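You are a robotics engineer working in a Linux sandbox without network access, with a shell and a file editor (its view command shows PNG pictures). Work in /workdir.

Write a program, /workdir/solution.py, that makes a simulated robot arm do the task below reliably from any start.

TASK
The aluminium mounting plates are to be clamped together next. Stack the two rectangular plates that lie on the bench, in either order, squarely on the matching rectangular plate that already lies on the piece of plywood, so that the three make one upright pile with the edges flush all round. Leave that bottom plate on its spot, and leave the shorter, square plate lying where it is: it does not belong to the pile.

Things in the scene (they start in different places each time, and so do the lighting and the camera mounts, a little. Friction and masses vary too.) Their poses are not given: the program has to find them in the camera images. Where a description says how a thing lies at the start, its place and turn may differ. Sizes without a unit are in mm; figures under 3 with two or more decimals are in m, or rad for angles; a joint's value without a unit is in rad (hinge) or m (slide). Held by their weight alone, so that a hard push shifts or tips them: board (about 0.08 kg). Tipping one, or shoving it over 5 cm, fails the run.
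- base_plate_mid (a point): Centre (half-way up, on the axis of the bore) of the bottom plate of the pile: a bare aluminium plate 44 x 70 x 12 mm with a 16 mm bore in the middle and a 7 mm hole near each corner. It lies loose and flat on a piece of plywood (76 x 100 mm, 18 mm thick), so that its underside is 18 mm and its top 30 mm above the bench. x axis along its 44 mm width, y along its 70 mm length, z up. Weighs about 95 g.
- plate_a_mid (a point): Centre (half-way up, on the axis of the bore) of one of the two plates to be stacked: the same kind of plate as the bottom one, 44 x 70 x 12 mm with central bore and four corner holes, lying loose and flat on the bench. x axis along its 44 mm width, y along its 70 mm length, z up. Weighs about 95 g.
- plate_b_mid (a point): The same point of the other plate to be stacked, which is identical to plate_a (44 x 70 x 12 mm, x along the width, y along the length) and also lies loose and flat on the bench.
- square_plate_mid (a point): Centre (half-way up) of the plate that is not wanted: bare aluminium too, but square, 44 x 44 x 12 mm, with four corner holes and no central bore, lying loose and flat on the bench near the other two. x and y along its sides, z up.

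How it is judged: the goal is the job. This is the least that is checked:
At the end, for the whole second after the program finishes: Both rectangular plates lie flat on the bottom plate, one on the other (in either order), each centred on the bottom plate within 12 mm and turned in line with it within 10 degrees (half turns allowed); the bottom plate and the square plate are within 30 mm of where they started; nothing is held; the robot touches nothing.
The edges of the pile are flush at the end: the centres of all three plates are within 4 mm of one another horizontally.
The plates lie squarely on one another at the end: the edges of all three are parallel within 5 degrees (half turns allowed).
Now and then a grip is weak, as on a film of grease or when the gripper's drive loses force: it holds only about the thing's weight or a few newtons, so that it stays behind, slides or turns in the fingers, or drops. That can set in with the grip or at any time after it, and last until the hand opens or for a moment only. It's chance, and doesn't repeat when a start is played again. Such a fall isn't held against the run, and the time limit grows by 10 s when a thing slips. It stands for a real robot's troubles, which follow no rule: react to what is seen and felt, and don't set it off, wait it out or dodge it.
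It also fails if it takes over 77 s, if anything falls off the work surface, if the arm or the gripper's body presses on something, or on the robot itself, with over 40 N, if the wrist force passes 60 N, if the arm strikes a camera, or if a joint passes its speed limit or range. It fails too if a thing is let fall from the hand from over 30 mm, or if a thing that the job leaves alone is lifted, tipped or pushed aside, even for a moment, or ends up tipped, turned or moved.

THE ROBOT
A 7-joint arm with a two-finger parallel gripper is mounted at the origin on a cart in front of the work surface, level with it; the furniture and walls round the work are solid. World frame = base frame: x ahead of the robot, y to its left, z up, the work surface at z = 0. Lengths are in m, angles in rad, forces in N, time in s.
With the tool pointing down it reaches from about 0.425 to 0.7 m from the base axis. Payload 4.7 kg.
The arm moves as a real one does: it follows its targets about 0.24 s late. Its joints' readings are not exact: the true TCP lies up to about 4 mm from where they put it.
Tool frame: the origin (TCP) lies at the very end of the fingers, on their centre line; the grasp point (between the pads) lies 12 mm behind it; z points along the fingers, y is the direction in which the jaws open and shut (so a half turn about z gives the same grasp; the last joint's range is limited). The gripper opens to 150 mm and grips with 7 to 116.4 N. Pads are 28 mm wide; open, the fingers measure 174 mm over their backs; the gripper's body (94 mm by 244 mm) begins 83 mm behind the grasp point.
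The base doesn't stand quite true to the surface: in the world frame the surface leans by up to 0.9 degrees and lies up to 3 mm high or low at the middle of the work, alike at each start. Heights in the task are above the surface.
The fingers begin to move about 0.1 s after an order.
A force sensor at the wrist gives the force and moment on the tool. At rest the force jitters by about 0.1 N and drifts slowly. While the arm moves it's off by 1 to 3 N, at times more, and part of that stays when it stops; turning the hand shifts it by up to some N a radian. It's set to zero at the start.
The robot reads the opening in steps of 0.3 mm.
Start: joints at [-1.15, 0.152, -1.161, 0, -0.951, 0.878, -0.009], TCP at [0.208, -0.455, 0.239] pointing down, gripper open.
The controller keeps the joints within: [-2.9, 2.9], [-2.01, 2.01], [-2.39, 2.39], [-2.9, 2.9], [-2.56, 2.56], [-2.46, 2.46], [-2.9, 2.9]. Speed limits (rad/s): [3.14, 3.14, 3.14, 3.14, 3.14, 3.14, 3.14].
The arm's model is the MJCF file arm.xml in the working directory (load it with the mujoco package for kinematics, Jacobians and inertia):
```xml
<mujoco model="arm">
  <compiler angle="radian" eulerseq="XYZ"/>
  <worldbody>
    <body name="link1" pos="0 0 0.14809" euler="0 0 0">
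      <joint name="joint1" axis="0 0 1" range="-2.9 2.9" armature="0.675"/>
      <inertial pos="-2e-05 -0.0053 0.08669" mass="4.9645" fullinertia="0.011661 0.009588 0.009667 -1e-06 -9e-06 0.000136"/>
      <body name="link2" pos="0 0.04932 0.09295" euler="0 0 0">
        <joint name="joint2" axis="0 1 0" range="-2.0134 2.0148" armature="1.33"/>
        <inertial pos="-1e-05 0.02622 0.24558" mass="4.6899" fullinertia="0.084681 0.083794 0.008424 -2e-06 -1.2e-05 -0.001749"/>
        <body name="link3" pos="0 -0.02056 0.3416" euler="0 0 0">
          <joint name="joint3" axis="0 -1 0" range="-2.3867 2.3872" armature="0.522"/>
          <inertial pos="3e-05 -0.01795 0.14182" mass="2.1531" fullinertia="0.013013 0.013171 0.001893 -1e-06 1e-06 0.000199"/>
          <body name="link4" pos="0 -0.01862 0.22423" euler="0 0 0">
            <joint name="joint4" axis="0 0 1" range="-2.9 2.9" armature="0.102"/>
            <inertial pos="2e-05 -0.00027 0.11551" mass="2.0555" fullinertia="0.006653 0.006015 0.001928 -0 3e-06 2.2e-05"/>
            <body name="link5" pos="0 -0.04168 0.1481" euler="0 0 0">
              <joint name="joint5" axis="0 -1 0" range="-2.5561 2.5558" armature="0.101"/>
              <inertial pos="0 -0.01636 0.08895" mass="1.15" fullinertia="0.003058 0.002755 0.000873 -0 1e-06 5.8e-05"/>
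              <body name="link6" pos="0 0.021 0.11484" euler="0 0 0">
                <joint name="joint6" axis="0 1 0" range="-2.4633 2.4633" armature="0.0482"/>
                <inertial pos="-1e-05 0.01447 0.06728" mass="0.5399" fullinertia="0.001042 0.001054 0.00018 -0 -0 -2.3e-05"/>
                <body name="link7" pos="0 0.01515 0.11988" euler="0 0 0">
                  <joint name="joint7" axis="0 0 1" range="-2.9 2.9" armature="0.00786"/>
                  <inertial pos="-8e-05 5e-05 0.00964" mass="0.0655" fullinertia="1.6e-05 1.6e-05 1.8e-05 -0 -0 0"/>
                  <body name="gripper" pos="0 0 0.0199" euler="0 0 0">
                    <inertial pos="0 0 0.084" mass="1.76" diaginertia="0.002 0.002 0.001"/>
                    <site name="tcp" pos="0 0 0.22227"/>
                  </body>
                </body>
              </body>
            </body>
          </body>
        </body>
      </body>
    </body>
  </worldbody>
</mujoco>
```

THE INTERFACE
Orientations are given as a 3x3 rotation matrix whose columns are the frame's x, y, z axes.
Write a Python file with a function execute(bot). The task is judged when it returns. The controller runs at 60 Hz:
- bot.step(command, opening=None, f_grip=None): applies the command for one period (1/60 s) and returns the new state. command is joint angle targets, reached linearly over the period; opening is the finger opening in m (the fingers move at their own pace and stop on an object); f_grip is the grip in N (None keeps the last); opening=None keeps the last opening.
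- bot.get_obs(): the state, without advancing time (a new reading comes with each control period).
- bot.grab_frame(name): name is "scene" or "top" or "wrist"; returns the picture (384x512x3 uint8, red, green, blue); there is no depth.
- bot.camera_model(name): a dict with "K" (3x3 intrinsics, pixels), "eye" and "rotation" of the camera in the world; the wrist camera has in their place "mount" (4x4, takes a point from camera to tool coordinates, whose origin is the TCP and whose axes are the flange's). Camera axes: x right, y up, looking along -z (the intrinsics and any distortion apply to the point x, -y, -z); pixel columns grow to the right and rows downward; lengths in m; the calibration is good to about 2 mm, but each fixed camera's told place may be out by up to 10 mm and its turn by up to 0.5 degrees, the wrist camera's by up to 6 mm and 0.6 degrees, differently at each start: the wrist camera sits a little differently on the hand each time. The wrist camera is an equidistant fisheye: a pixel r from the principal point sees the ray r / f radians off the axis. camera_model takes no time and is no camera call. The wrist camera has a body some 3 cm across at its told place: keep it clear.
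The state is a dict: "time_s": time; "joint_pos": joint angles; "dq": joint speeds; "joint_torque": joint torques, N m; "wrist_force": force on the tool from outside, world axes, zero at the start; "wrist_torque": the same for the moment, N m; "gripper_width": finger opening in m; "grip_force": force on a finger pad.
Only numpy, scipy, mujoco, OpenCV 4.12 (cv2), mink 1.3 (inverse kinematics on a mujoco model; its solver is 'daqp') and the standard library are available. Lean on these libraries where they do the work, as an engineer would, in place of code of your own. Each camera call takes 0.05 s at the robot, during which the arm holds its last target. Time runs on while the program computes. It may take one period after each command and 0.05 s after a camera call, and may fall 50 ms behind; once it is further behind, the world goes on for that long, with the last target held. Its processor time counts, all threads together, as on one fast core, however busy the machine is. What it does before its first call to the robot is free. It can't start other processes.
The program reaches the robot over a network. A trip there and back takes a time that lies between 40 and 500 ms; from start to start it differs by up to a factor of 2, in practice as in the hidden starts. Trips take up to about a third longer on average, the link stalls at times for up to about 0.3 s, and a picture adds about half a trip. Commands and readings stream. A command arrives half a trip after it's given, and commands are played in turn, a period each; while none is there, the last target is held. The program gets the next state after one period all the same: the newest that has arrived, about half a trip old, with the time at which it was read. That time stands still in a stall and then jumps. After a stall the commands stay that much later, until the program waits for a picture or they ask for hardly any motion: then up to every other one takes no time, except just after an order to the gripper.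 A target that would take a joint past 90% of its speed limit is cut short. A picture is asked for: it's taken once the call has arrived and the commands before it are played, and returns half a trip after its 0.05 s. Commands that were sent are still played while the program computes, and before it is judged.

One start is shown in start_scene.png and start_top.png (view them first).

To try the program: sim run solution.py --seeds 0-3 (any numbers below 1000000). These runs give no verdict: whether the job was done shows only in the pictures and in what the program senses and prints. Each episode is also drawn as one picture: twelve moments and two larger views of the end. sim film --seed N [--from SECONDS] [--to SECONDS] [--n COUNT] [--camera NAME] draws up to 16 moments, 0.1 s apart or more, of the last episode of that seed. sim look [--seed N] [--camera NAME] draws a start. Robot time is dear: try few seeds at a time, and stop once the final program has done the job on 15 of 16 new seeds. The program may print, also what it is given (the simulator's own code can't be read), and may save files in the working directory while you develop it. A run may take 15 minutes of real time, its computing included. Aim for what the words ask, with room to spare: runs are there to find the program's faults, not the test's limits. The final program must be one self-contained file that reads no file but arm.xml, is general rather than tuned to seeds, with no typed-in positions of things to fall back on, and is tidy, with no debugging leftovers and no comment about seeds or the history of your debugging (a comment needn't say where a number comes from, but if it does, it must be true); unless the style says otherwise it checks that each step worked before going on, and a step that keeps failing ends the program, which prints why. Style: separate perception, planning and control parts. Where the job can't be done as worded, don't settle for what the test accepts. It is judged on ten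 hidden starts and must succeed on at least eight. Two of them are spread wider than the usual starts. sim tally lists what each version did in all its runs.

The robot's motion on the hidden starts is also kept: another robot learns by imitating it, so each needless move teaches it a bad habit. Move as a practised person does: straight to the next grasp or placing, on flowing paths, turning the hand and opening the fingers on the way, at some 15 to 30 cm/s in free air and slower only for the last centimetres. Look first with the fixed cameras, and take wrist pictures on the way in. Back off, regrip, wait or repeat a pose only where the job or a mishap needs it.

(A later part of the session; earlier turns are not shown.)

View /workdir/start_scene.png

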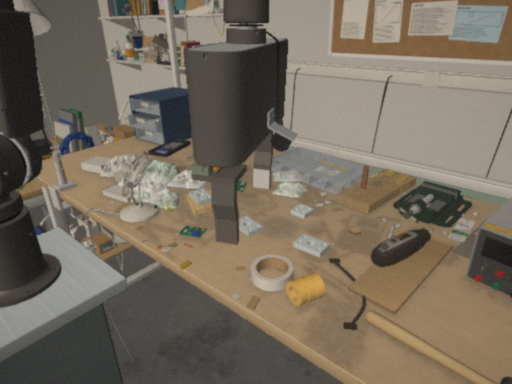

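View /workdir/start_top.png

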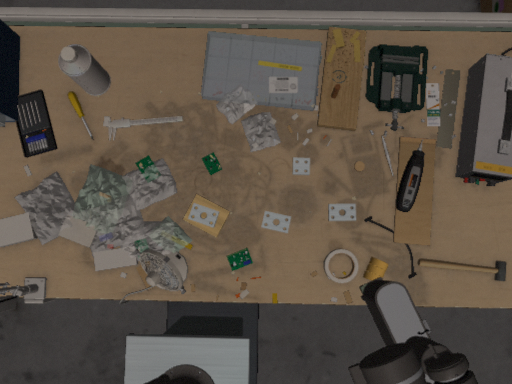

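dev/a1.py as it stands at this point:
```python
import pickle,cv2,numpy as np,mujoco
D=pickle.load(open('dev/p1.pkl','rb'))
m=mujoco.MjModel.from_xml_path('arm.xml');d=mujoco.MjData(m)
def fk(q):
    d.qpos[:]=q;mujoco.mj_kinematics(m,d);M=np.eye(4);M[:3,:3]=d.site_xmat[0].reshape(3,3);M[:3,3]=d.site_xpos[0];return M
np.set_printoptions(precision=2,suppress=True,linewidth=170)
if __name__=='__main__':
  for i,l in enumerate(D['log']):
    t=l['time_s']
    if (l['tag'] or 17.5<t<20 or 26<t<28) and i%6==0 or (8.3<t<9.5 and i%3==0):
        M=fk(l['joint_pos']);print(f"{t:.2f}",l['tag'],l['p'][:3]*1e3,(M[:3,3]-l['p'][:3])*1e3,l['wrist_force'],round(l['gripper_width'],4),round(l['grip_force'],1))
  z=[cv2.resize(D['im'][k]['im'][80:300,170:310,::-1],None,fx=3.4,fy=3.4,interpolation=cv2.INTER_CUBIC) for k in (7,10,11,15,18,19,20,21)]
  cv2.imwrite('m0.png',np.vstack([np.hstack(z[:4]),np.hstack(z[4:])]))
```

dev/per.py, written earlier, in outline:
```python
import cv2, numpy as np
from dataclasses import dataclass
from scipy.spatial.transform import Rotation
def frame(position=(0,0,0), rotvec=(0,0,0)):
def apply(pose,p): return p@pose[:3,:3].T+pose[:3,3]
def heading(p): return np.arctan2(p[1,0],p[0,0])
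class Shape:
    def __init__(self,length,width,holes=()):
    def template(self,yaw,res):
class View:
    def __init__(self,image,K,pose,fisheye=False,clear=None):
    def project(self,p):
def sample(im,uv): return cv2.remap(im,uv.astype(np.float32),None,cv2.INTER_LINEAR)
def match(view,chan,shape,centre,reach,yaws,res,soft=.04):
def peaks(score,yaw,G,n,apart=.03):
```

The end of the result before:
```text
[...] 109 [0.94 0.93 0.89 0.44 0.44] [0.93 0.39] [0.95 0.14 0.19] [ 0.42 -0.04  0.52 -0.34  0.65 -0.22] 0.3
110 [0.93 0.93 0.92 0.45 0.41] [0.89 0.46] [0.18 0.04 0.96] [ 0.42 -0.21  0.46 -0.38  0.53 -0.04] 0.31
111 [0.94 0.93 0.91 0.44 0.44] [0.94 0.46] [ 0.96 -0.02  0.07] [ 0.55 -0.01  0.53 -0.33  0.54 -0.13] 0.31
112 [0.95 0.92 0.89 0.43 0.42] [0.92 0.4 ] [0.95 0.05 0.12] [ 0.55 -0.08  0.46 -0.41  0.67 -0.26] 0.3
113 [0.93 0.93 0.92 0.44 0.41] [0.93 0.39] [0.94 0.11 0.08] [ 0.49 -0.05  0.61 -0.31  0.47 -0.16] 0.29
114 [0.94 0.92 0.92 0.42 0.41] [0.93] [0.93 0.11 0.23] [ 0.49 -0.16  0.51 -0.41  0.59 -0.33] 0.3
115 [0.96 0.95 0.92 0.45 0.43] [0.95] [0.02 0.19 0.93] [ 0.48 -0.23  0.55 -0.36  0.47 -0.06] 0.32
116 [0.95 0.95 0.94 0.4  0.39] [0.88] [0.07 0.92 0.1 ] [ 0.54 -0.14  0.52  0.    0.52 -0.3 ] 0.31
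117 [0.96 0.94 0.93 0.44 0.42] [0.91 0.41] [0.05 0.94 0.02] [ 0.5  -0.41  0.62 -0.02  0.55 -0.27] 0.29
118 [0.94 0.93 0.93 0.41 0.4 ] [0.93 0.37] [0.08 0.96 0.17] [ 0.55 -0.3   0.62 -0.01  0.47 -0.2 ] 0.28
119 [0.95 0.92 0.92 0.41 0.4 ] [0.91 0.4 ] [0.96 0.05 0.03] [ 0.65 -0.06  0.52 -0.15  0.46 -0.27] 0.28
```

```bash
cd /workdir; cat > dev/a3.py <<'E'
from a1 import *
from per import *
from scipy.optimize import least_squares
from scipy.interpolate import CubicHermiteSpline
W=D['cams']['wrist'];K=W['K'];M=W['mount']
clear=np.ones((384,512),np.float32);clear[279:]=0;clear[175:,144:239]=0;clear[210:,262:]=0;clear[210:,:150]=0
things={'A':(.542,-.405,.016,3.65),'B':(.526,-.226,.016,4.71),'base':(.478,-.08,.034,4.62),'sq':(.44,-.186,.016,4.71)}
S=sorted({l['time_s']:l for l in D['log']+[p[k] for p in D['im'] for k in('pre','post')]}.items(),key=lambda a:a[0])
sp=CubicHermiteSpline([s[0] for s in S],[s[1]['joint_pos'] for s in S],[s[1]['dq'] for s in S])
obs=[];tiles=[]
for k,p in enumerate(D['im']):
    if p['n']!='wrist' or k>15: continue
    tp=p['post']['time_s']-.08
    T=fk(sp(tp));v=View(p['im'],K,T@M,True,clear);out=cv2.resize(p['im'][...,::-1],None,fx=3,fy=3,interpolation=cv2.INTER_CUBIC)
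    sv=np.linalg.norm(fk(sp(tp+.01))[:3,3]-T[:3,3])*1e5
    for n,x in things.items():
        if n=='B' and k>10: continue
        sh=SQUARE if n=='sq' else PLATE
        sc,g=peaks(*match(v,np.log(v.metal+8),sh,x[:3],(.02,.02),x[3]+np.radians([-4,0,4]),.0015),1)[0]
        if sc<.45: continue
        dbg=[];P,sd,ni,ns,b,rs=fit(v,sh,g,[.003,.003,.01,.01,.01,.05],dbg=dbg)
        print(k,n,f'v={sv:.0f} {sc:.2f}',P[:3,3]*1e3,round(np.degrees(heading(P)),2),sd[:3]*1e3,ni,ns,round(b,2),round(rs,2))
        m_,uv,inl,seen=dbg[0];obs.append((k,n,sh.points[inl],m_[inl],uv[inl],sv))
        for u,i_,s_ in zip(m_,inl,seen):
            if s_:cv2.circle(out,tuple(np.round(u*3+1).astype(int)),1,(0,255,0) if i_ else (0,0,255),-1)
        obs[-1]=obs[-1]+(np.linalg.inv(T@M)@P,sd,tp)
    tiles.append(out[:900,:1000])
pickle.dump(obs,open('dev/obs.pkl','wb'))
cv2.imwrite('m0.png',np.vstack([np.hstack([tiles[3],tiles[4]]),np.hstack([tiles[8],tiles[14]])]))
names=list(things)
def res(x,jo):
    Mx=M@frame(x[:3],x[3:6]);r=[x[:3]/.004,x[3:6]/.006,x[7:14]/jo,[x[14]/.005]]
    for k,n,_,_,_,sv,C,sd,tp in obs:
        C=C.copy();C[2,3]*=1+x[14]
        P=fk(sp(tp+x[6])+x[7:14])@Mx@C;y=x[15+4*names.index(n):][:4]
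        e=P[:3,3]-y[:3];ray=(P[:3,3]-(fk(sp(tp))@M)[:3,3]);ray/=np.linalg.norm(ray);al=e@ray
        r+=[(e-al*ray)/.0003,[al/(sd[2]+.0003),((heading(P)-y[3]+np.pi/2)%np.pi-np.pi/2)/.005]]
    return np.concatenate(r)
for jo in(1e-5,.005):
  r=least_squares(res,np.r_[np.zeros(15),np.ravel(list(things.values()))],args=(jo,),loss='soft_l1',x_scale=.001)
  sd=np.sqrt(np.diag(np.linalg.inv(r.jac.T@r.jac)))
  print(r.cost,len(r.fun),r.x[:15]*1e3,sd[:15]*1e3,(M@frame(r.x[:3],r.x[3:6]))[:3,3]*1e3,r.x[15:].reshape(4,4)*1e3,sep='\n')
print(r.fun[14:].reshape(-1,5).std(0))
E
python dev/a3.py
```

View /workdir/m0.png

```text
1 A v=21 0.91 [ 539.52 -404.44   22.09] -151.8 [1.32 0.15 1.58] 179 179 0.16 0.18
2 A v=278 0.95 [ 537.23 -405.09   24.21] -151.54 [0.18 0.05 0.79] 176 179 -0.18 0.26
2 B v=278 0.94 [ 519.84 -227.8    22.45] -89.11 [0.66 0.17 1.05] 179 179 -0.03 0.21
2 base v=278 0.57 [471.38 -81.8   38.93] -94.7 [1.51 0.18 1.35] 108 108 0.05 0.21
2 sq v=278 0.95 [ 434.88 -187.84   21.87] -89.54 [1.02 0.17 1.35] 124 124 0.06 0.2
3 A v=76 0.95 [ 538.5  -406.27   22.52] -151.87 [0.11 0.06 0.63] 175 179 -0.31 0.32
3 B v=76 0.96 [ 521.62 -229.85   22.95] -89.4 [0.39 0.15 0.8 ] 178 179 -0.09 0.25
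3 base v=76 0.52 [474.04 -85.14  40.09] -95.3 [1.26 0.59 1.32] 96 97 0.01 0.18
3 sq v=76 0.94 [ 437.43 -190.51   23.98] -89.81 [0.81 0.61 1.28] 124 124 0.03 0.24
4 A v=13 0.95 [ 539.05 -405.93   23.41] -152.01 [0.12 0.05 0.6 ] 177 179 -0.33 0.32
4 B v=13 0.95 [ 521.83 -229.86   23.14] -89.42 [0.41 0.16 0.81] 178 179 -0.11 0.25
4 sq v=13 0.94 [ 437.55 -190.47   23.97] -89.75 [0.81 0.61 1.25] 124 124 0.05 0.22
5 A v=3 0.45 [ 539.79 -406.4    22.11] -151.9 [0.33 0.09 1.13] 81 85 -0.22 0.27
5 B v=3 0.95 [ 522.81 -230.06   23.08] -89.27 [0.49 0.29 0.79] 179 179 -0.07 0.25
5 sq v=3 0.84 [ 436.87 -188.97   21.72] -89.65 [1.14 1.03 1.49] 106 106 0.04 0.26
6 B v=67 0.87 [ 523.75 -227.53   22.04] -89.42 [0.07 0.1  0.56] 154 157 -0.27 0.33
6 sq v=67 0.96 [ 439.76 -188.7    23.32] -89.54 [0.11 0.42 0.87] 124 124 -0.15 0.27
7 B v=3 0.88 [ 524.16 -227.15   22.55] -89.31 [0.07 0.06 0.48] 158 165 -0.35 0.32
7 sq v=3 0.96 [ 440.28 -188.41   23.3 ] -89.7 [0.1  0.33 0.8 ] 124 124 -0.18 0.28
8 A v=5 0.95 [ 537.26 -402.23   20.29] -151.73 [0.25 0.22 0.72] 177 179 -0.25 0.3
9 base v=0 0.96 [476.86 -83.39  39.69] -94.95 [0.13 0.17 0.54] 172 179 -0.27 0.32
9 sq v=0 0.76 [ 440.42 -187.21   24.32] -89.7 [0.16 0.43 1.  ] 96 99 -0.16 0.25
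10 base v=0 0.60 [477.28 -83.14  38.12] -95.17 [0.13 0.22 0.52] 97 115 -0.08 0.29
10 sq v=0 0.83 [ 440.33 -187.38   21.63] -89.82 [0.12 0.37 0.69] 103 104 -0.34 0.33
11 base v=0 0.57 [477.11 -83.23  37.7 ] -95.23 [0.14 0.23 0.53] 96 113 -0.15 0.3
11 sq v=0 0.92 [ 440.22 -187.47   21.36] -89.74 [0.12 0.38 0.7 ] 105 105 -0.3 0.36
12 base v=13 0.90 [476.95 -83.32  39.29] -94.98 [0.13 0.18 0.56] 152 159 -0.27 0.33
12 sq v=13 0.80 [ 440.7  -187.2    24.47] -89.68 [0.15 0.43 0.94] 97 101 -0.2 0.25
13 base v=178 0.96 [476.73 -82.67  39.46] -95.05 [0.09 0.14 0.47] 172 179 -0.32 0.33
13 sq v=178 0.58 [ 439.32 -186.7    22.48] -89.76 [0.26 0.58 1.34] 66 72 -0.16 0.27
14 base v=124 0.93 [475.26 -81.99  40.06] -95.4 [0.07 0.09 0.51] 142 160 -0.47 0.33
15 base v=0 0.72 [475.86 -82.4   40.86] -95.06 [0.07 0.1  0.64] 115 131 -0.49 0.3
64.18040863364055
174
[-4.59  1.6   0.93  4.1  -4.8   4.09 -4.19  0.    0.   -0.   -0.   -0.    0.   -0.   16.45]
[0.75 1.34 3.9  2.62 2.21 2.54 0.8  0.01 0.01 0.01 0.01 0.01 0.01 0.01 5.2 ]
[ -80.58  -17.59 -202.92]
[[ 539.29 -402.46   18.21 3637.47]
 [ 520.87 -225.66   18.22 4727.51]
 [ 472.61  -81.46   35.91 4628.03]
 [ 436.09 -186.4    17.99 4721.83]]
45.22008657727314
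174
[-3.51  0.15  2.99  8.57 -5.8   1.   -4.15  0.18 12.93 -6.68 -3.39  1.09  1.7  -1.81 17.47]
[0.76 1.47 5.01 2.54 2.49 4.14 0.79 4.97 8.67 6.01 1.8  4.2  4.16 4.19 5.49]
[ -79.67  -18.67 -205.26]
[[ 533.72 -400.65    8.25 3636.59]
 [ 515.67 -223.74   10.04 4726.65]
 [ 467.66  -80.24   30.14 4627.64]
 [ 430.98 -184.78   11.93 4721.17]]
[1.12 0.7  0.44 1.09 0.41]
```

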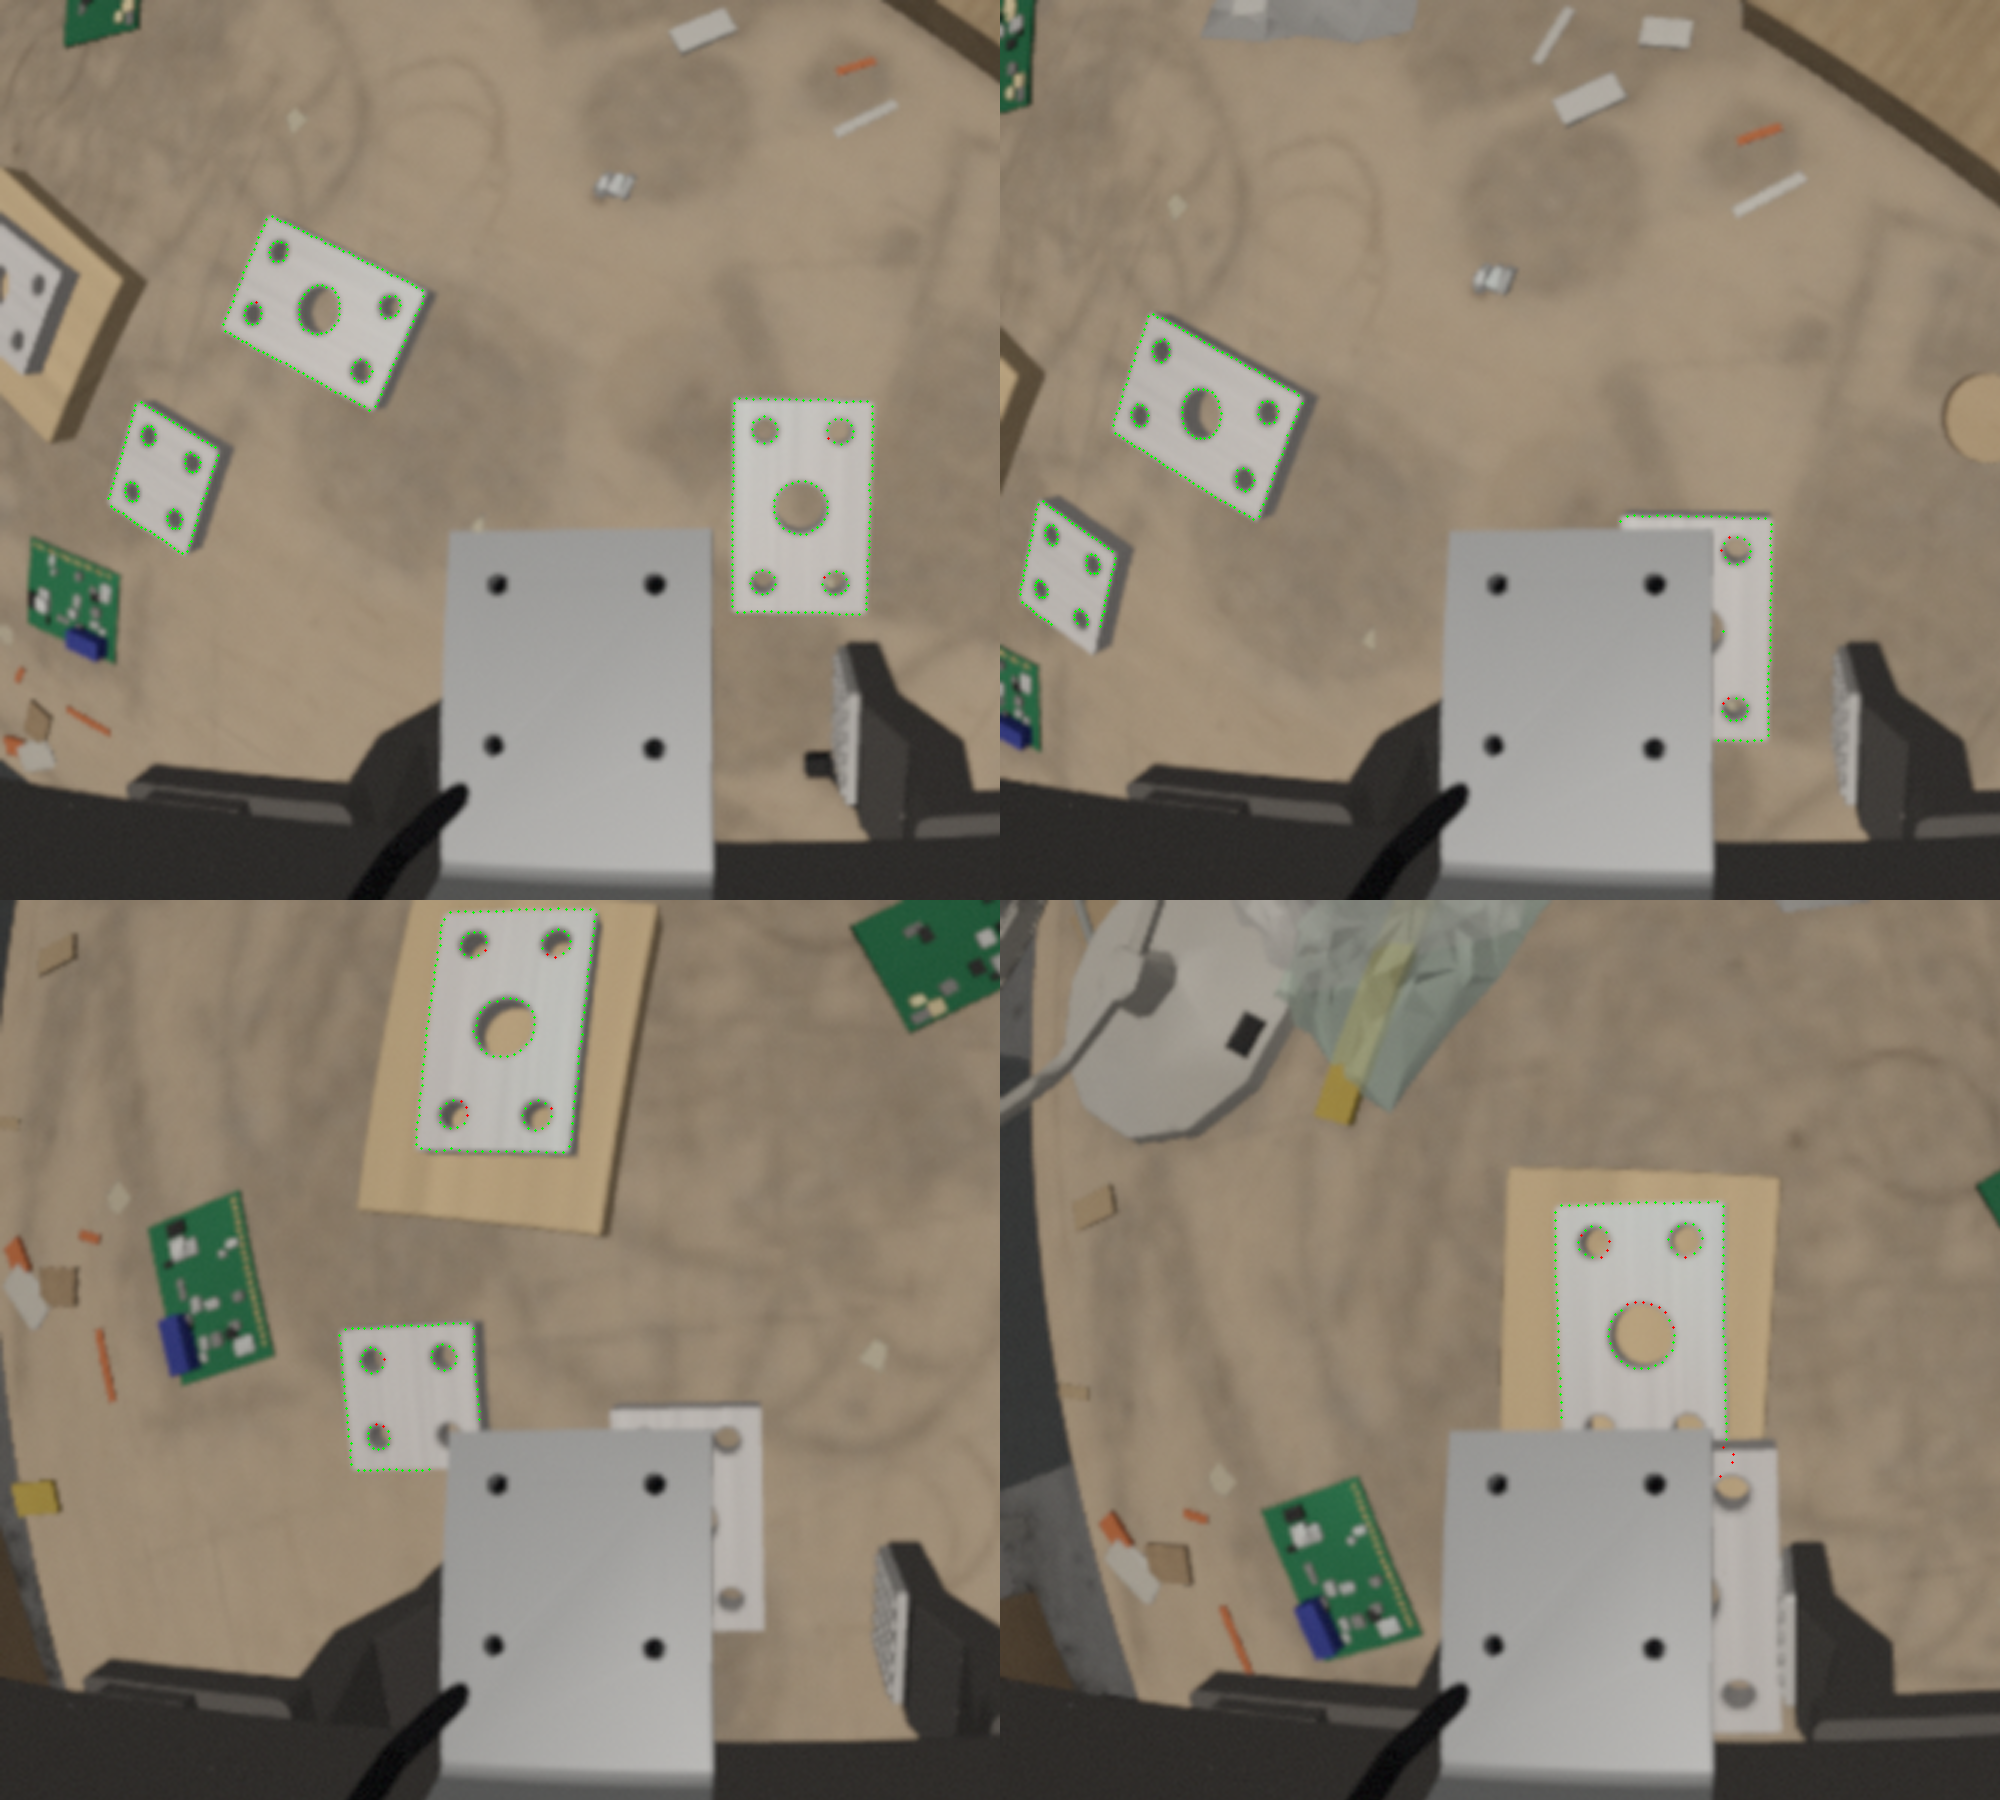

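```bash
cd /workdir; cat > dev/a4.py <<'E'
from a1 import *
from per import *
from scipy.optimize import least_squares
obs=pickle.load(open('dev/obs.pkl','rb'));W=D['cams']['wrist'];K=W['K']
obs=[o for o in obs if o[1]!='sq' and len(o[2])>150]
v=View(np.zeros((2,2,3)),K,np.eye(4),True)
def idx(p): return np.array([np.argmin(np.linalg.norm(PLATE.points-x,axis=1)) for x in p])
I=[idx(o[2]) for o in obs]
def pts(x):
    P=PLATE.points.copy();N=PLATE.normals
    out=(abs(P[:,0])>.0349)|(abs(P[:,1])>.0219);bore=np.linalg.norm(P,axis=1)<.0081;h=~out&~bore
    P[out]+=N[out]*x[0];P[bore]+=N[bore]*x[1];P[h]+=N[h]*x[2];P[h,:2]+=np.sign(P[h,:2])*[x[3],x[4]];return P
def res(x,fix):
    r=[]
    for j,(o,i) in enumerate(zip(obs,I)):
        C=o[6]@frame(x[5+6*j:][:3],x[8+6*j:][:3]);P=pts(x)[i];uv=v.project(apply(C,P))
        t=v.project(apply(C,P+1e-5*np.cross([0,0,1],PLATE.normals[i])))-uv;n=np.c_[t[:,1],-t[:,0]];n/=np.linalg.norm(n,axis=1)[:,None]
        r.append(((o[3]-uv)*n).sum(1))
    return np.r_[np.concatenate(r),x[fix]*1e5]
for fix in([0],[3,4]):
    r=least_squares(res,np.zeros(5+6*len(obs)),args=(fix,),x_scale=1e-3);print(r.x[:5]*1e3,r.fun.std(),r.x[7::6]*1e3)
cv2.imwrite('m0.png',cv2.resize(D['im'][14]['im'][60:180,160:260,::-1],None,fx=9,fy=9,interpolation=cv2.INTER_NEAREST))
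print(D['im'][7]['im'][130:140,198:260,2][5]);print(D['im'][7]['im'][107,198:260,2])
E
python dev/a4.py
```

```text
[ 0.   -0.48 -0.41 -0.16 -0.11] 0.21971306679606795 [ 4.96 -1.4  -0.89 -2.88 -1.9  -2.34 -1.79 -1.8  -3.12 -2.98 -2.86 -2.48 -2.66 -2.32]
[ 0.23 -0.55 -0.44  0.    0.  ] 0.218090607431535 [ 0.86 -4.54 -4.1  -5.53 -4.63 -5.02 -4.5  -4.11 -4.92 -4.98 -5.   -4.32 -4.33 -4.05]
[111 111 111 111 130 164 176 179 182 183 184 182 180 181 181 181 181 180 180 168 141 112 107 112 115 115 114 114 113 113 113 113 113 114 115 114 114 116 116 121 141 164
 178 184 183 182 181 179 179 179 179 179 180 181 180 171 143 123 119 117 118 117]
[110 108 108 121 153 175 182 185 184 179 160 129  98  96 101 103 102 102 102 107 129 160 181 186 185 184 181 181 183 184 186 186 187 186 186 185 184 177 158 125 105 104
 105 104 106 106 106 110 129 155 176 182 183 183 181 167 128 107 104 105 105 104]
```

```bash
cd /workdir; sed -i 's/^PLATE=.*/PLATE=Shape(LENGTH+.0004,WIDTH+.0004,[(0,0,.0085)]+[(a*.025,b*.012,.004) for a in(-1,1) for b in(-1,1)])/; s/^SQUARE=.*/SQUARE=Shape(WIDTH+.0004,WIDTH+.0004,[(a*.012,b*.012,.004) for a in(-1,1) for b in(-1,1)])/' dev/per.py
cat >> dev/a3.py <<'E'
print('---- held')
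for k in(11,12,13,15,18):
    v=View(D['im'][k]['im'],K,M,True,clear)
    g=frame((0,0,-.012),(np.pi,0,0))@frame((0,0,0))
    for dy in(-.004,):
        g2=g.copy();g2[:2,3]=.000,dy
        P,sd,ni,ns,b,rs=fit(v,PLATE,g2,[.004,.004,.004,.005,.005,.005],radii=(6,4,3,2,2));print(k,P[:3,3]*1e3,sd*1e3,ni,ns,round(b,2),round(rs,2))
held=np.linalg.inv(M)@P
def res2(x,jo):
    Mx=M@frame(x[:3],x[3:6]);h=Mx@held
    return np.r_[res(x,jo),h[1,3]/.0002,(h[2,3]+.0118)/.0007,(x[15+4+2]-.0164)/.0005]
r=least_squares(res2,np.r_[np.zeros(15),np.ravel(list(things.values()))],args=(1e-5,),loss='soft_l1',x_scale=.001);print(r.cost,r.x[:15]*1e3,(M@frame(r.x[:3],r.x[3:6]))[:3,3]*1e3,r.fun[-3:])
def res3(x,jo):
    Mx=M@frame(x[:3],x[3:6]);h=Mx@held
    return np.r_[res(x,jo),h[1,3]/.0002,(h[2,3]+.0118)/.0007]
r=least_squares(res3,np.r_[np.zeros(15),np.ravel(list(things.values()))],args=(.003,),loss='soft_l1',x_scale=.001);print(r.cost,r.x[:15]*1e3,(M@frame(r.x[:3],r.x[3:6]))[:3,3]*1e3,r.fun[-2:],r.x[15:].reshape(4,4)*1e3)
pickle.dump(M@frame(r.x[:3],r.x[3:6]),open('dev/M0.pkl','wb'))
E
python dev/a3.py
```

```text
1 A v=21 0.92 [ 543.52 -402.8    16.95] -151.82 [1.32 0.16 1.6 ] 191 191 0.26 0.19
2 A v=278 0.96 [ 538.28 -404.62   18.77] -151.58 [0.16 0.05 0.72] 191 191 0.07 0.18
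2 B v=278 0.94 [ 520.55 -224.61   17.46] -89.05 [0.62 0.16 1.01] 191 191 0.15 0.16
2 base v=278 0.56 [471.36 -77.98  35.61] -94.69 [1.47 0.18 1.33] 113 113 0.18 0.21
2 sq v=278 0.95 [ 434.3  -183.94   16.9 ] -89.49 [0.97 0.16 1.29] 136 136 0.21 0.16
3 A v=76 0.95 [ 538.08 -406.71   18.68] -151.9 [0.1  0.06 0.57] 191 191 -0.05 0.24
3 B v=76 0.96 [ 520.9  -227.97   19.08] -89.5 [0.36 0.14 0.74] 191 191 0.08 0.18
3 base v=76 0.52 [472.68 -81.4   36.62] -95.28 [1.26 0.59 1.31] 102 103 0.17 0.18
3 sq v=76 0.95 [ 435.31 -187.68   19.52] -89.82 [0.75 0.56 1.19] 136 136 0.17 0.19
4 A v=13 0.96 [ 538.47 -406.49   18.77] -151.92 [0.1  0.05 0.56] 191 191 -0.05 0.22
4 B v=13 0.96 [ 520.97 -227.57   18.63] -89.52 [0.37 0.15 0.75] 191 191 0.1 0.17
4 sq v=13 0.94 [ 435.28 -187.51   19.41] -89.74 [0.79 0.59 1.22] 136 136 0.21 0.18
5 A v=3 0.46 [ 538.63 -406.61   18.36] -151.89 [0.3  0.07 1.03] 89 90 0.03 0.21
5 B v=3 0.96 [ 521.25 -227.63   19.13] -89.4 [0.44 0.27 0.73] 191 191 0.13 0.18
5 sq v=3 0.84 [ 435.18 -187.3    19.6 ] -89.5 [1.09 0.97 1.4 ] 116 116 0.17 0.21
6 B v=67 0.88 [ 523.08 -227.55   18.07] -89.39 [0.06 0.09 0.49] 169 169 -0.07 0.24
6 sq v=67 0.96 [ 437.44 -188.22   18.79] -89.57 [0.1  0.39 0.79] 136 136 0.11 0.2
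7 B v=3 0.89 [ 523.79 -227.31   18.56] -89.34 [0.06 0.06 0.42] 176 176 -0.1 0.23
7 sq v=3 0.96 [ 438.41 -187.98   18.89] -89.63 [0.09 0.31 0.74] 136 136 0.08 0.21
8 A v=5 0.95 [ 536.5  -404.42   15.24] -151.89 [0.23 0.22 0.68] 191 191 0.08 0.23
9 base v=0 0.97 [475.84 -82.47  36.17] -95.02 [0.12 0.15 0.48] 191 191 -0.03 0.24
9 sq v=0 0.77 [ 438.3  -187.94   19.3 ] -89.81 [0.14 0.39 0.91] 108 108 0.08 0.2
10 base v=0 0.61 [476.06 -82.3   35.04] -95.07 [0.12 0.2  0.47] 118 123 0.1 0.3
10 sq v=0 0.82 [ 438.35 -188.18   18.18] -89.74 [0.12 0.35 0.64] 116 116 0.08 0.3
11 base v=0 0.56 [475.81 -82.22  34.41] -95.26 [0.12 0.2  0.45] 114 121 0.15 0.3
11 sq v=0 0.93 [ 438.27 -188.23   17.92] -89.64 [0.11 0.35 0.64] 116 116 0.11 0.29
12 base v=13 0.89 [475.88 -82.45  35.87] -95.09 [0.11 0.15 0.47] 171 171 -0.04 0.23
12 sq v=13 0.80 [ 438.59 -187.96   19.73] -89.6 [0.14 0.4  0.89] 112 112 0.13 0.24
13 base v=178 0.96 [475.75 -82.06  35.96] -95.17 [0.08 0.12 0.42] 191 191 -0.05 0.25
13 sq v=178 0.57 [ 438.02 -187.49   19.03] -89.79 [0.23 0.51 1.2 ] 79 79 0.06 0.22
14 base v=124 0.94 [474.41 -81.94  35.39] -95.22 [0.06 0.08 0.42] 168 171 -0.19 0.27
15 base v=0 0.73 [475.17 -82.45  35.87] -95.06 [0.06 0.08 0.52] 143 147 -0.25 0.27
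25.26487615224859
174
[-3.56  3.51  0.62 -0.89 -8.04  2.76 -2.95  0.    0.   -0.   -0.   -0.    0.   -0.    5.53]
[0.57 1.16 3.79 2.05 1.73 1.36 0.68 0.01 0.01 0.01 0.01 0.01 0.01 0.01 4.08]
[ -82.36  -18.62 -202.15]
[[ 540.49 -404.1    16.65 3636.93]
 [ 522.12 -224.89   15.8  4726.72]
 [ 473.45  -79.49   33.46 4627.65]
 [ 436.46 -185.53   16.32 4722.13]]
22.365291003361296
174
[-3.44  2.95  1.79 -0.12 -8.46  0.66 -3.13  0.14  1.27 -1.36 -0.66 -0.93  0.39 -1.78  5.42]
[0.67 1.27 4.24 2.15 2.17 4.05 0.69 4.98 4.13 3.54 1.54 3.86 3.69 4.14 4.25]
[ -82.1   -18.74 -203.42]
[[ 539.02 -403.52   16.32 3636.86]
 [ 520.78 -224.29   15.75 4726.64]
 [ 472.14  -79.18   33.82 4627.7 ]
 [ 435.18 -185.07   16.69 4722.12]]
[0.5  0.48 0.18 1.08 0.34]
---- held
11 [ -1.1   -1.6  -12.56] [ 0.27  0.08  0.79  4.99  4.95  2.76 86.75] 51 67 -0.24 0.35
12 [ -1.22  -1.55 -12.76] [ 0.28  0.08  0.84  4.99  4.95  2.79 87.71] 47 68 -0.3 0.31
13 [ -1.04  -1.56 -12.14] [ 0.25  0.08  0.74  4.99  4.95  2.92 83.21] 47 61 -0.25 0.3
15 [ -1.03  -1.76 -12.18] [ 0.26  0.08  0.71  4.99  4.95  2.73 86.08] 52 61 -0.28 0.37
18 [ -1.15  -1.79 -11.87] [ 0.26  0.09  0.79  4.99  4.95  3.01 97.84] 49 68 -0.59 0.38
25.320259604544322 [-3.54  3.39  0.95 -0.85 -8.08  2.74 -2.94  0.    0.   -0.   -0.   -0.    0.   -0.    4.82] [ -82.32  -18.64 -202.5 ] [ 0.1  -0.14 -0.11]
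22.603457820915242 [-3.61  3.22  0.89 -0.28 -8.88  1.52 -3.13  0.06  0.8  -1.02 -0.48 -0.96  0.7  -0.81  5.46] [ -82.14  -18.56 -202.49] [-0.15 -0.03] [[ 539.11 -403.53   15.81 3636.75]
 [ 520.88 -224.32   15.22 4726.52]
 [ 472.24  -79.2    33.22 4627.56]
 [ 435.29 -185.09   16.1  4721.99]]
```

```bash
cd /workdir; cat > dev/a5.py <<'E'
import pickle
from per import *
from scipy.optimize import least_squares
np.set_printoptions(precision=2,suppress=True,linewidth=170)
M0=pickle.load(open('dev/M0.pkl','rb'));K=pickle.load(open('dev/p0.pkl','rb'))['cams']['wrist']['K']
ref=np.array([[165.5,194.5],[218,194.5],[164.3,248],[217.7,249],[153.5,308],[218.5,312]]);sign=[-1]*4+[1]*2
def spots(im):
    g=np.log(im.astype(np.float32).mean(2)+10)
    dog=cv2.GaussianBlur(g,(0,0),2.)-cv2.GaussianBlur(g,(0,0),4.)
    big=cv2.dilate(-dog,np.ones((5,5)))
    best=max(((min(big[int(v+dv),int(u+du)] for u,v in ref[:4]),du,dv) for du in range(-40,41,2) for dv in range(-40,41,2)))
    out=[]
    for (u,v),s in zip(ref+best[1:],sign):
        u,v=int(u),int(v);R=5 if s<0 else 8;w=s*dog[v-R:v+R+1,u-R:u+R+1];j,i=np.unravel_index(w.argmax(),w.shape);u+=i-R;v+=j-R
        p=s*im[v-6:v+7,u-6:u+7].astype(float).mean(2);p=np.clip((p-np.median(p))/(p.max()-np.median(p))-.25,0,.4)
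        mm=cv2.moments(p);out.append([u-6+mm['m10']/mm['m00'],v-6+mm['m01']/mm['m00']])
    return np.array(out)
ims=[cv2.imread(f'looks/wrist_{s}.png') for s in range(40)]
boxes=[(104,228,118,264),(341,222,354,268)]
def pads(im):
    out=[]
    for x0,y0,x1,y1 in boxes:
        T=cv2.resize(ims[0][y0:y1,x0:x1,0],None,fx=4,fy=4,interpolation=cv2.INTER_CUBIC);I=cv2.resize(im[y0-12:y1+12,x0-12:x1+12,0],None,fx=4,fy=4,interpolation=cv2.INTER_CUBIC)
        r=cv2.matchTemplate(I,T,cv2.TM_CCOEFF_NORMED);_,sc,_,l=cv2.minMaxLoc(r);out.append([(x0+x1-1)/2+l[0]/4-12,(y0+y1-1)/2+l[1]/4-12])
    return np.array(out)
def ray(uv):
    p=(uv-K[:2,2])/K[0,0];r=np.linalg.norm(p,axis=1)[:,None];return np.c_[np.sin(r)*p/r,np.cos(r)]*(1,-1,-1)@M0[:3,:3].T
if __name__=='__main__':
  U=np.array([np.r_[spots(im),pads(im)] for im in ims]);print(U[0],U.std(0))
  r0=ray(U[0]);e=M0[:3,3]
  print('pad corners',[ (e+r*(y-e[1])/r[1])*1e3 for r,y in zip(ray(np.array([[133.8,246],[129.5,215],[331,244],[333,217.]])),(.075,.075,-.075,-.075))])
  PP=np.array([e+r0[6]*(.0755-e[1])/r0[6,1],e+r0[7]*(-.0755-e[1])/r0[7,1]]);print(PP*1e3)
  PP=np.array([e+r0[k]*(PP[0,2]-e[2])/r0[k,2] for k in(6,7)]);print(PP*1e3)
  def res(x):
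    P=np.r_[e+r0[:6]*x[:6,None],PP];r=[]
    for s in range(1,40):
        y=x[6+7*(s-1):][:7];k=K.copy();k[0,0]=k[1,1]=K[0,0]*(1+y[6])
        r+=[((View(np.zeros((1,1,3)),k,M0@frame(y[:3],y[3:6]),True).project(P)-U[s])/.2).ravel(),y[3:6]/.05,[y[6]/.01]]
    return np.concatenate(r)
  r=least_squares(res,np.r_[[.08]*6,np.zeros(7*39)],loss='soft_l1',x_scale=.001)
  Y=r.x[6:].reshape(-1,7);print(r.x[:6]*1e3,np.sqrt(np.diag(np.linalg.inv(r.jac.T@r.jac)))[:6]*1e3,Y.mean(0)*1e3,Y.std(0)*1e3,r.fun.reshape(39,-1).std(0),sep='\n')
  P=e+r0[:6]*r.x[:6,None];print(P*1e3)
  print(np.array([(M0@frame(y[:3]))[:3,3] for y in Y])*1e3)
  n=np.linalg.svd(P[:4]-P[:4].mean(0))[2][2];c=P[:4].mean(0)
  o=ray(np.array([[149.5,177.3],[236.7,176.],[237.5,289],[146.5,288]]));print('outline',np.array([e+d*((c-e)@n)/(d@n) for d in o])*1e3)
E
python dev/a5.py
```

```text
[[165.7  194.76]
 [217.98 194.58]
 [164.33 248.07]
 [217.59 249.15]
 [153.5  308.  ]
 [218.51 311.61]
 [110.5  245.5 ]
 [347.   244.5 ]] [[7.21 8.84]
 [7.5  9.04]
 [7.39 8.89]
 [7.65 9.12]
 [7.96 9.4 ]
 [8.32 9.7 ]
 [3.45 3.79]
 [3.64 4.12]]
pad corners [array([12.96, 75.  , -3.61]), array([-12.63,  75.  ,  -3.69]), array([  7.33, -75.  ,  -8.01]), array([-13.24, -75.  ,  -6.66])]
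[[ -3.47  75.5  -39.44]
 [ -7.58 -75.5  -41.96]]
[[ -3.47  75.5  -39.44]
 [ -6.42 -76.39 -39.44]]
[89.41 86.7  88.63 85.95 84.09 80.64]
[2.91 2.91 2.99 2.95 3.05 2.93]
[ 3.   -2.62  0.41 -1.41  7.71  4.7   0.22]
[2.2  2.88 2.53 5.83 4.08 4.2  1.84]
[0.52 0.35 0.38 0.2  0.47 0.28 0.39 0.32 1.41 0.28 1.85 0.26 0.11 0.42 0.07 0.71 0.12 0.08 0.08 0.18]
[[ -59.9     7.6  -119.94]
 [ -59.87   -8.08 -119.36]
 [ -45.46    7.57 -126.15]
 [ -45.33   -8.16 -125.52]
 [ -33.43    8.55 -139.53]
 [ -33.22   -9.26 -139.06]]
[[ -81.3   -25.38 -203.29]
 [ -83.21  -20.84 -204.96]
 [ -78.54  -20.68 -201.71]
 [ -77.33  -21.55 -209.02]
 [ -73.77  -19.83 -206.37]
 [ -79.05  -19.31 -199.86]
 [ -78.67  -23.86 -203.16]
 [ -80.41  -23.92 -202.95]
 [ -79.95  -19.2  -201.9 ]
 [ -82.53  -24.7  -207.  ]
 [ -83.4   -20.73 -206.32]
 [ -77.29  -21.03 -200.32]
 [ -80.11  -18.93 -200.87]
 [ -81.93  -19.37 -202.74]
 [ -77.38  -26.32 -200.92]
 [ -82.09  -22.6  -201.01]
 [ -75.97  -22.6  -200.2 ]
 [ -82.54  -20.13 -199.93]
 [ -81.28  -23.93 -203.51]
 [ -78.35  -20.76 -201.61]
 [ -77.56  -22.22 -202.51]
 [ -81.7   -21.36 -205.77]
 [ -79.82  -20.93 -199.79]
 [ -73.82  -25.65 -205.76]
 [ -82.58  -24.38 -203.36]
 [ -83.37  -21.46 -202.81]
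 [ -79.34  -18.93 -205.92]
 [ -77.46  -24.43 -205.79]
 [ -82.75  -21.06 -201.1 ]
 [ -83.86  -20.39 -206.02]
 [ -75.88  -17.75 -203.42]
 [ -78.82  -20.96 -201.52]
 [ -72.25  -20.24 -204.36]
 [ -82.85  -24.72 -203.28]
 [ -82.39  -19.83 -208.17]
 [ -79.5   -18.94 -206.38]
 [ -81.56  -23.37 -207.67]
 [ -81.62  -19.93 -202.41]
 [ -76.46  -18.85 -204.41]]
outline [[ -64.82   13.04 -118.08]
 [ -64.9   -13.46 -116.97]
 [ -34.64  -13.87 -129.87]
 [ -34.27   13.21 -131.14]]
```

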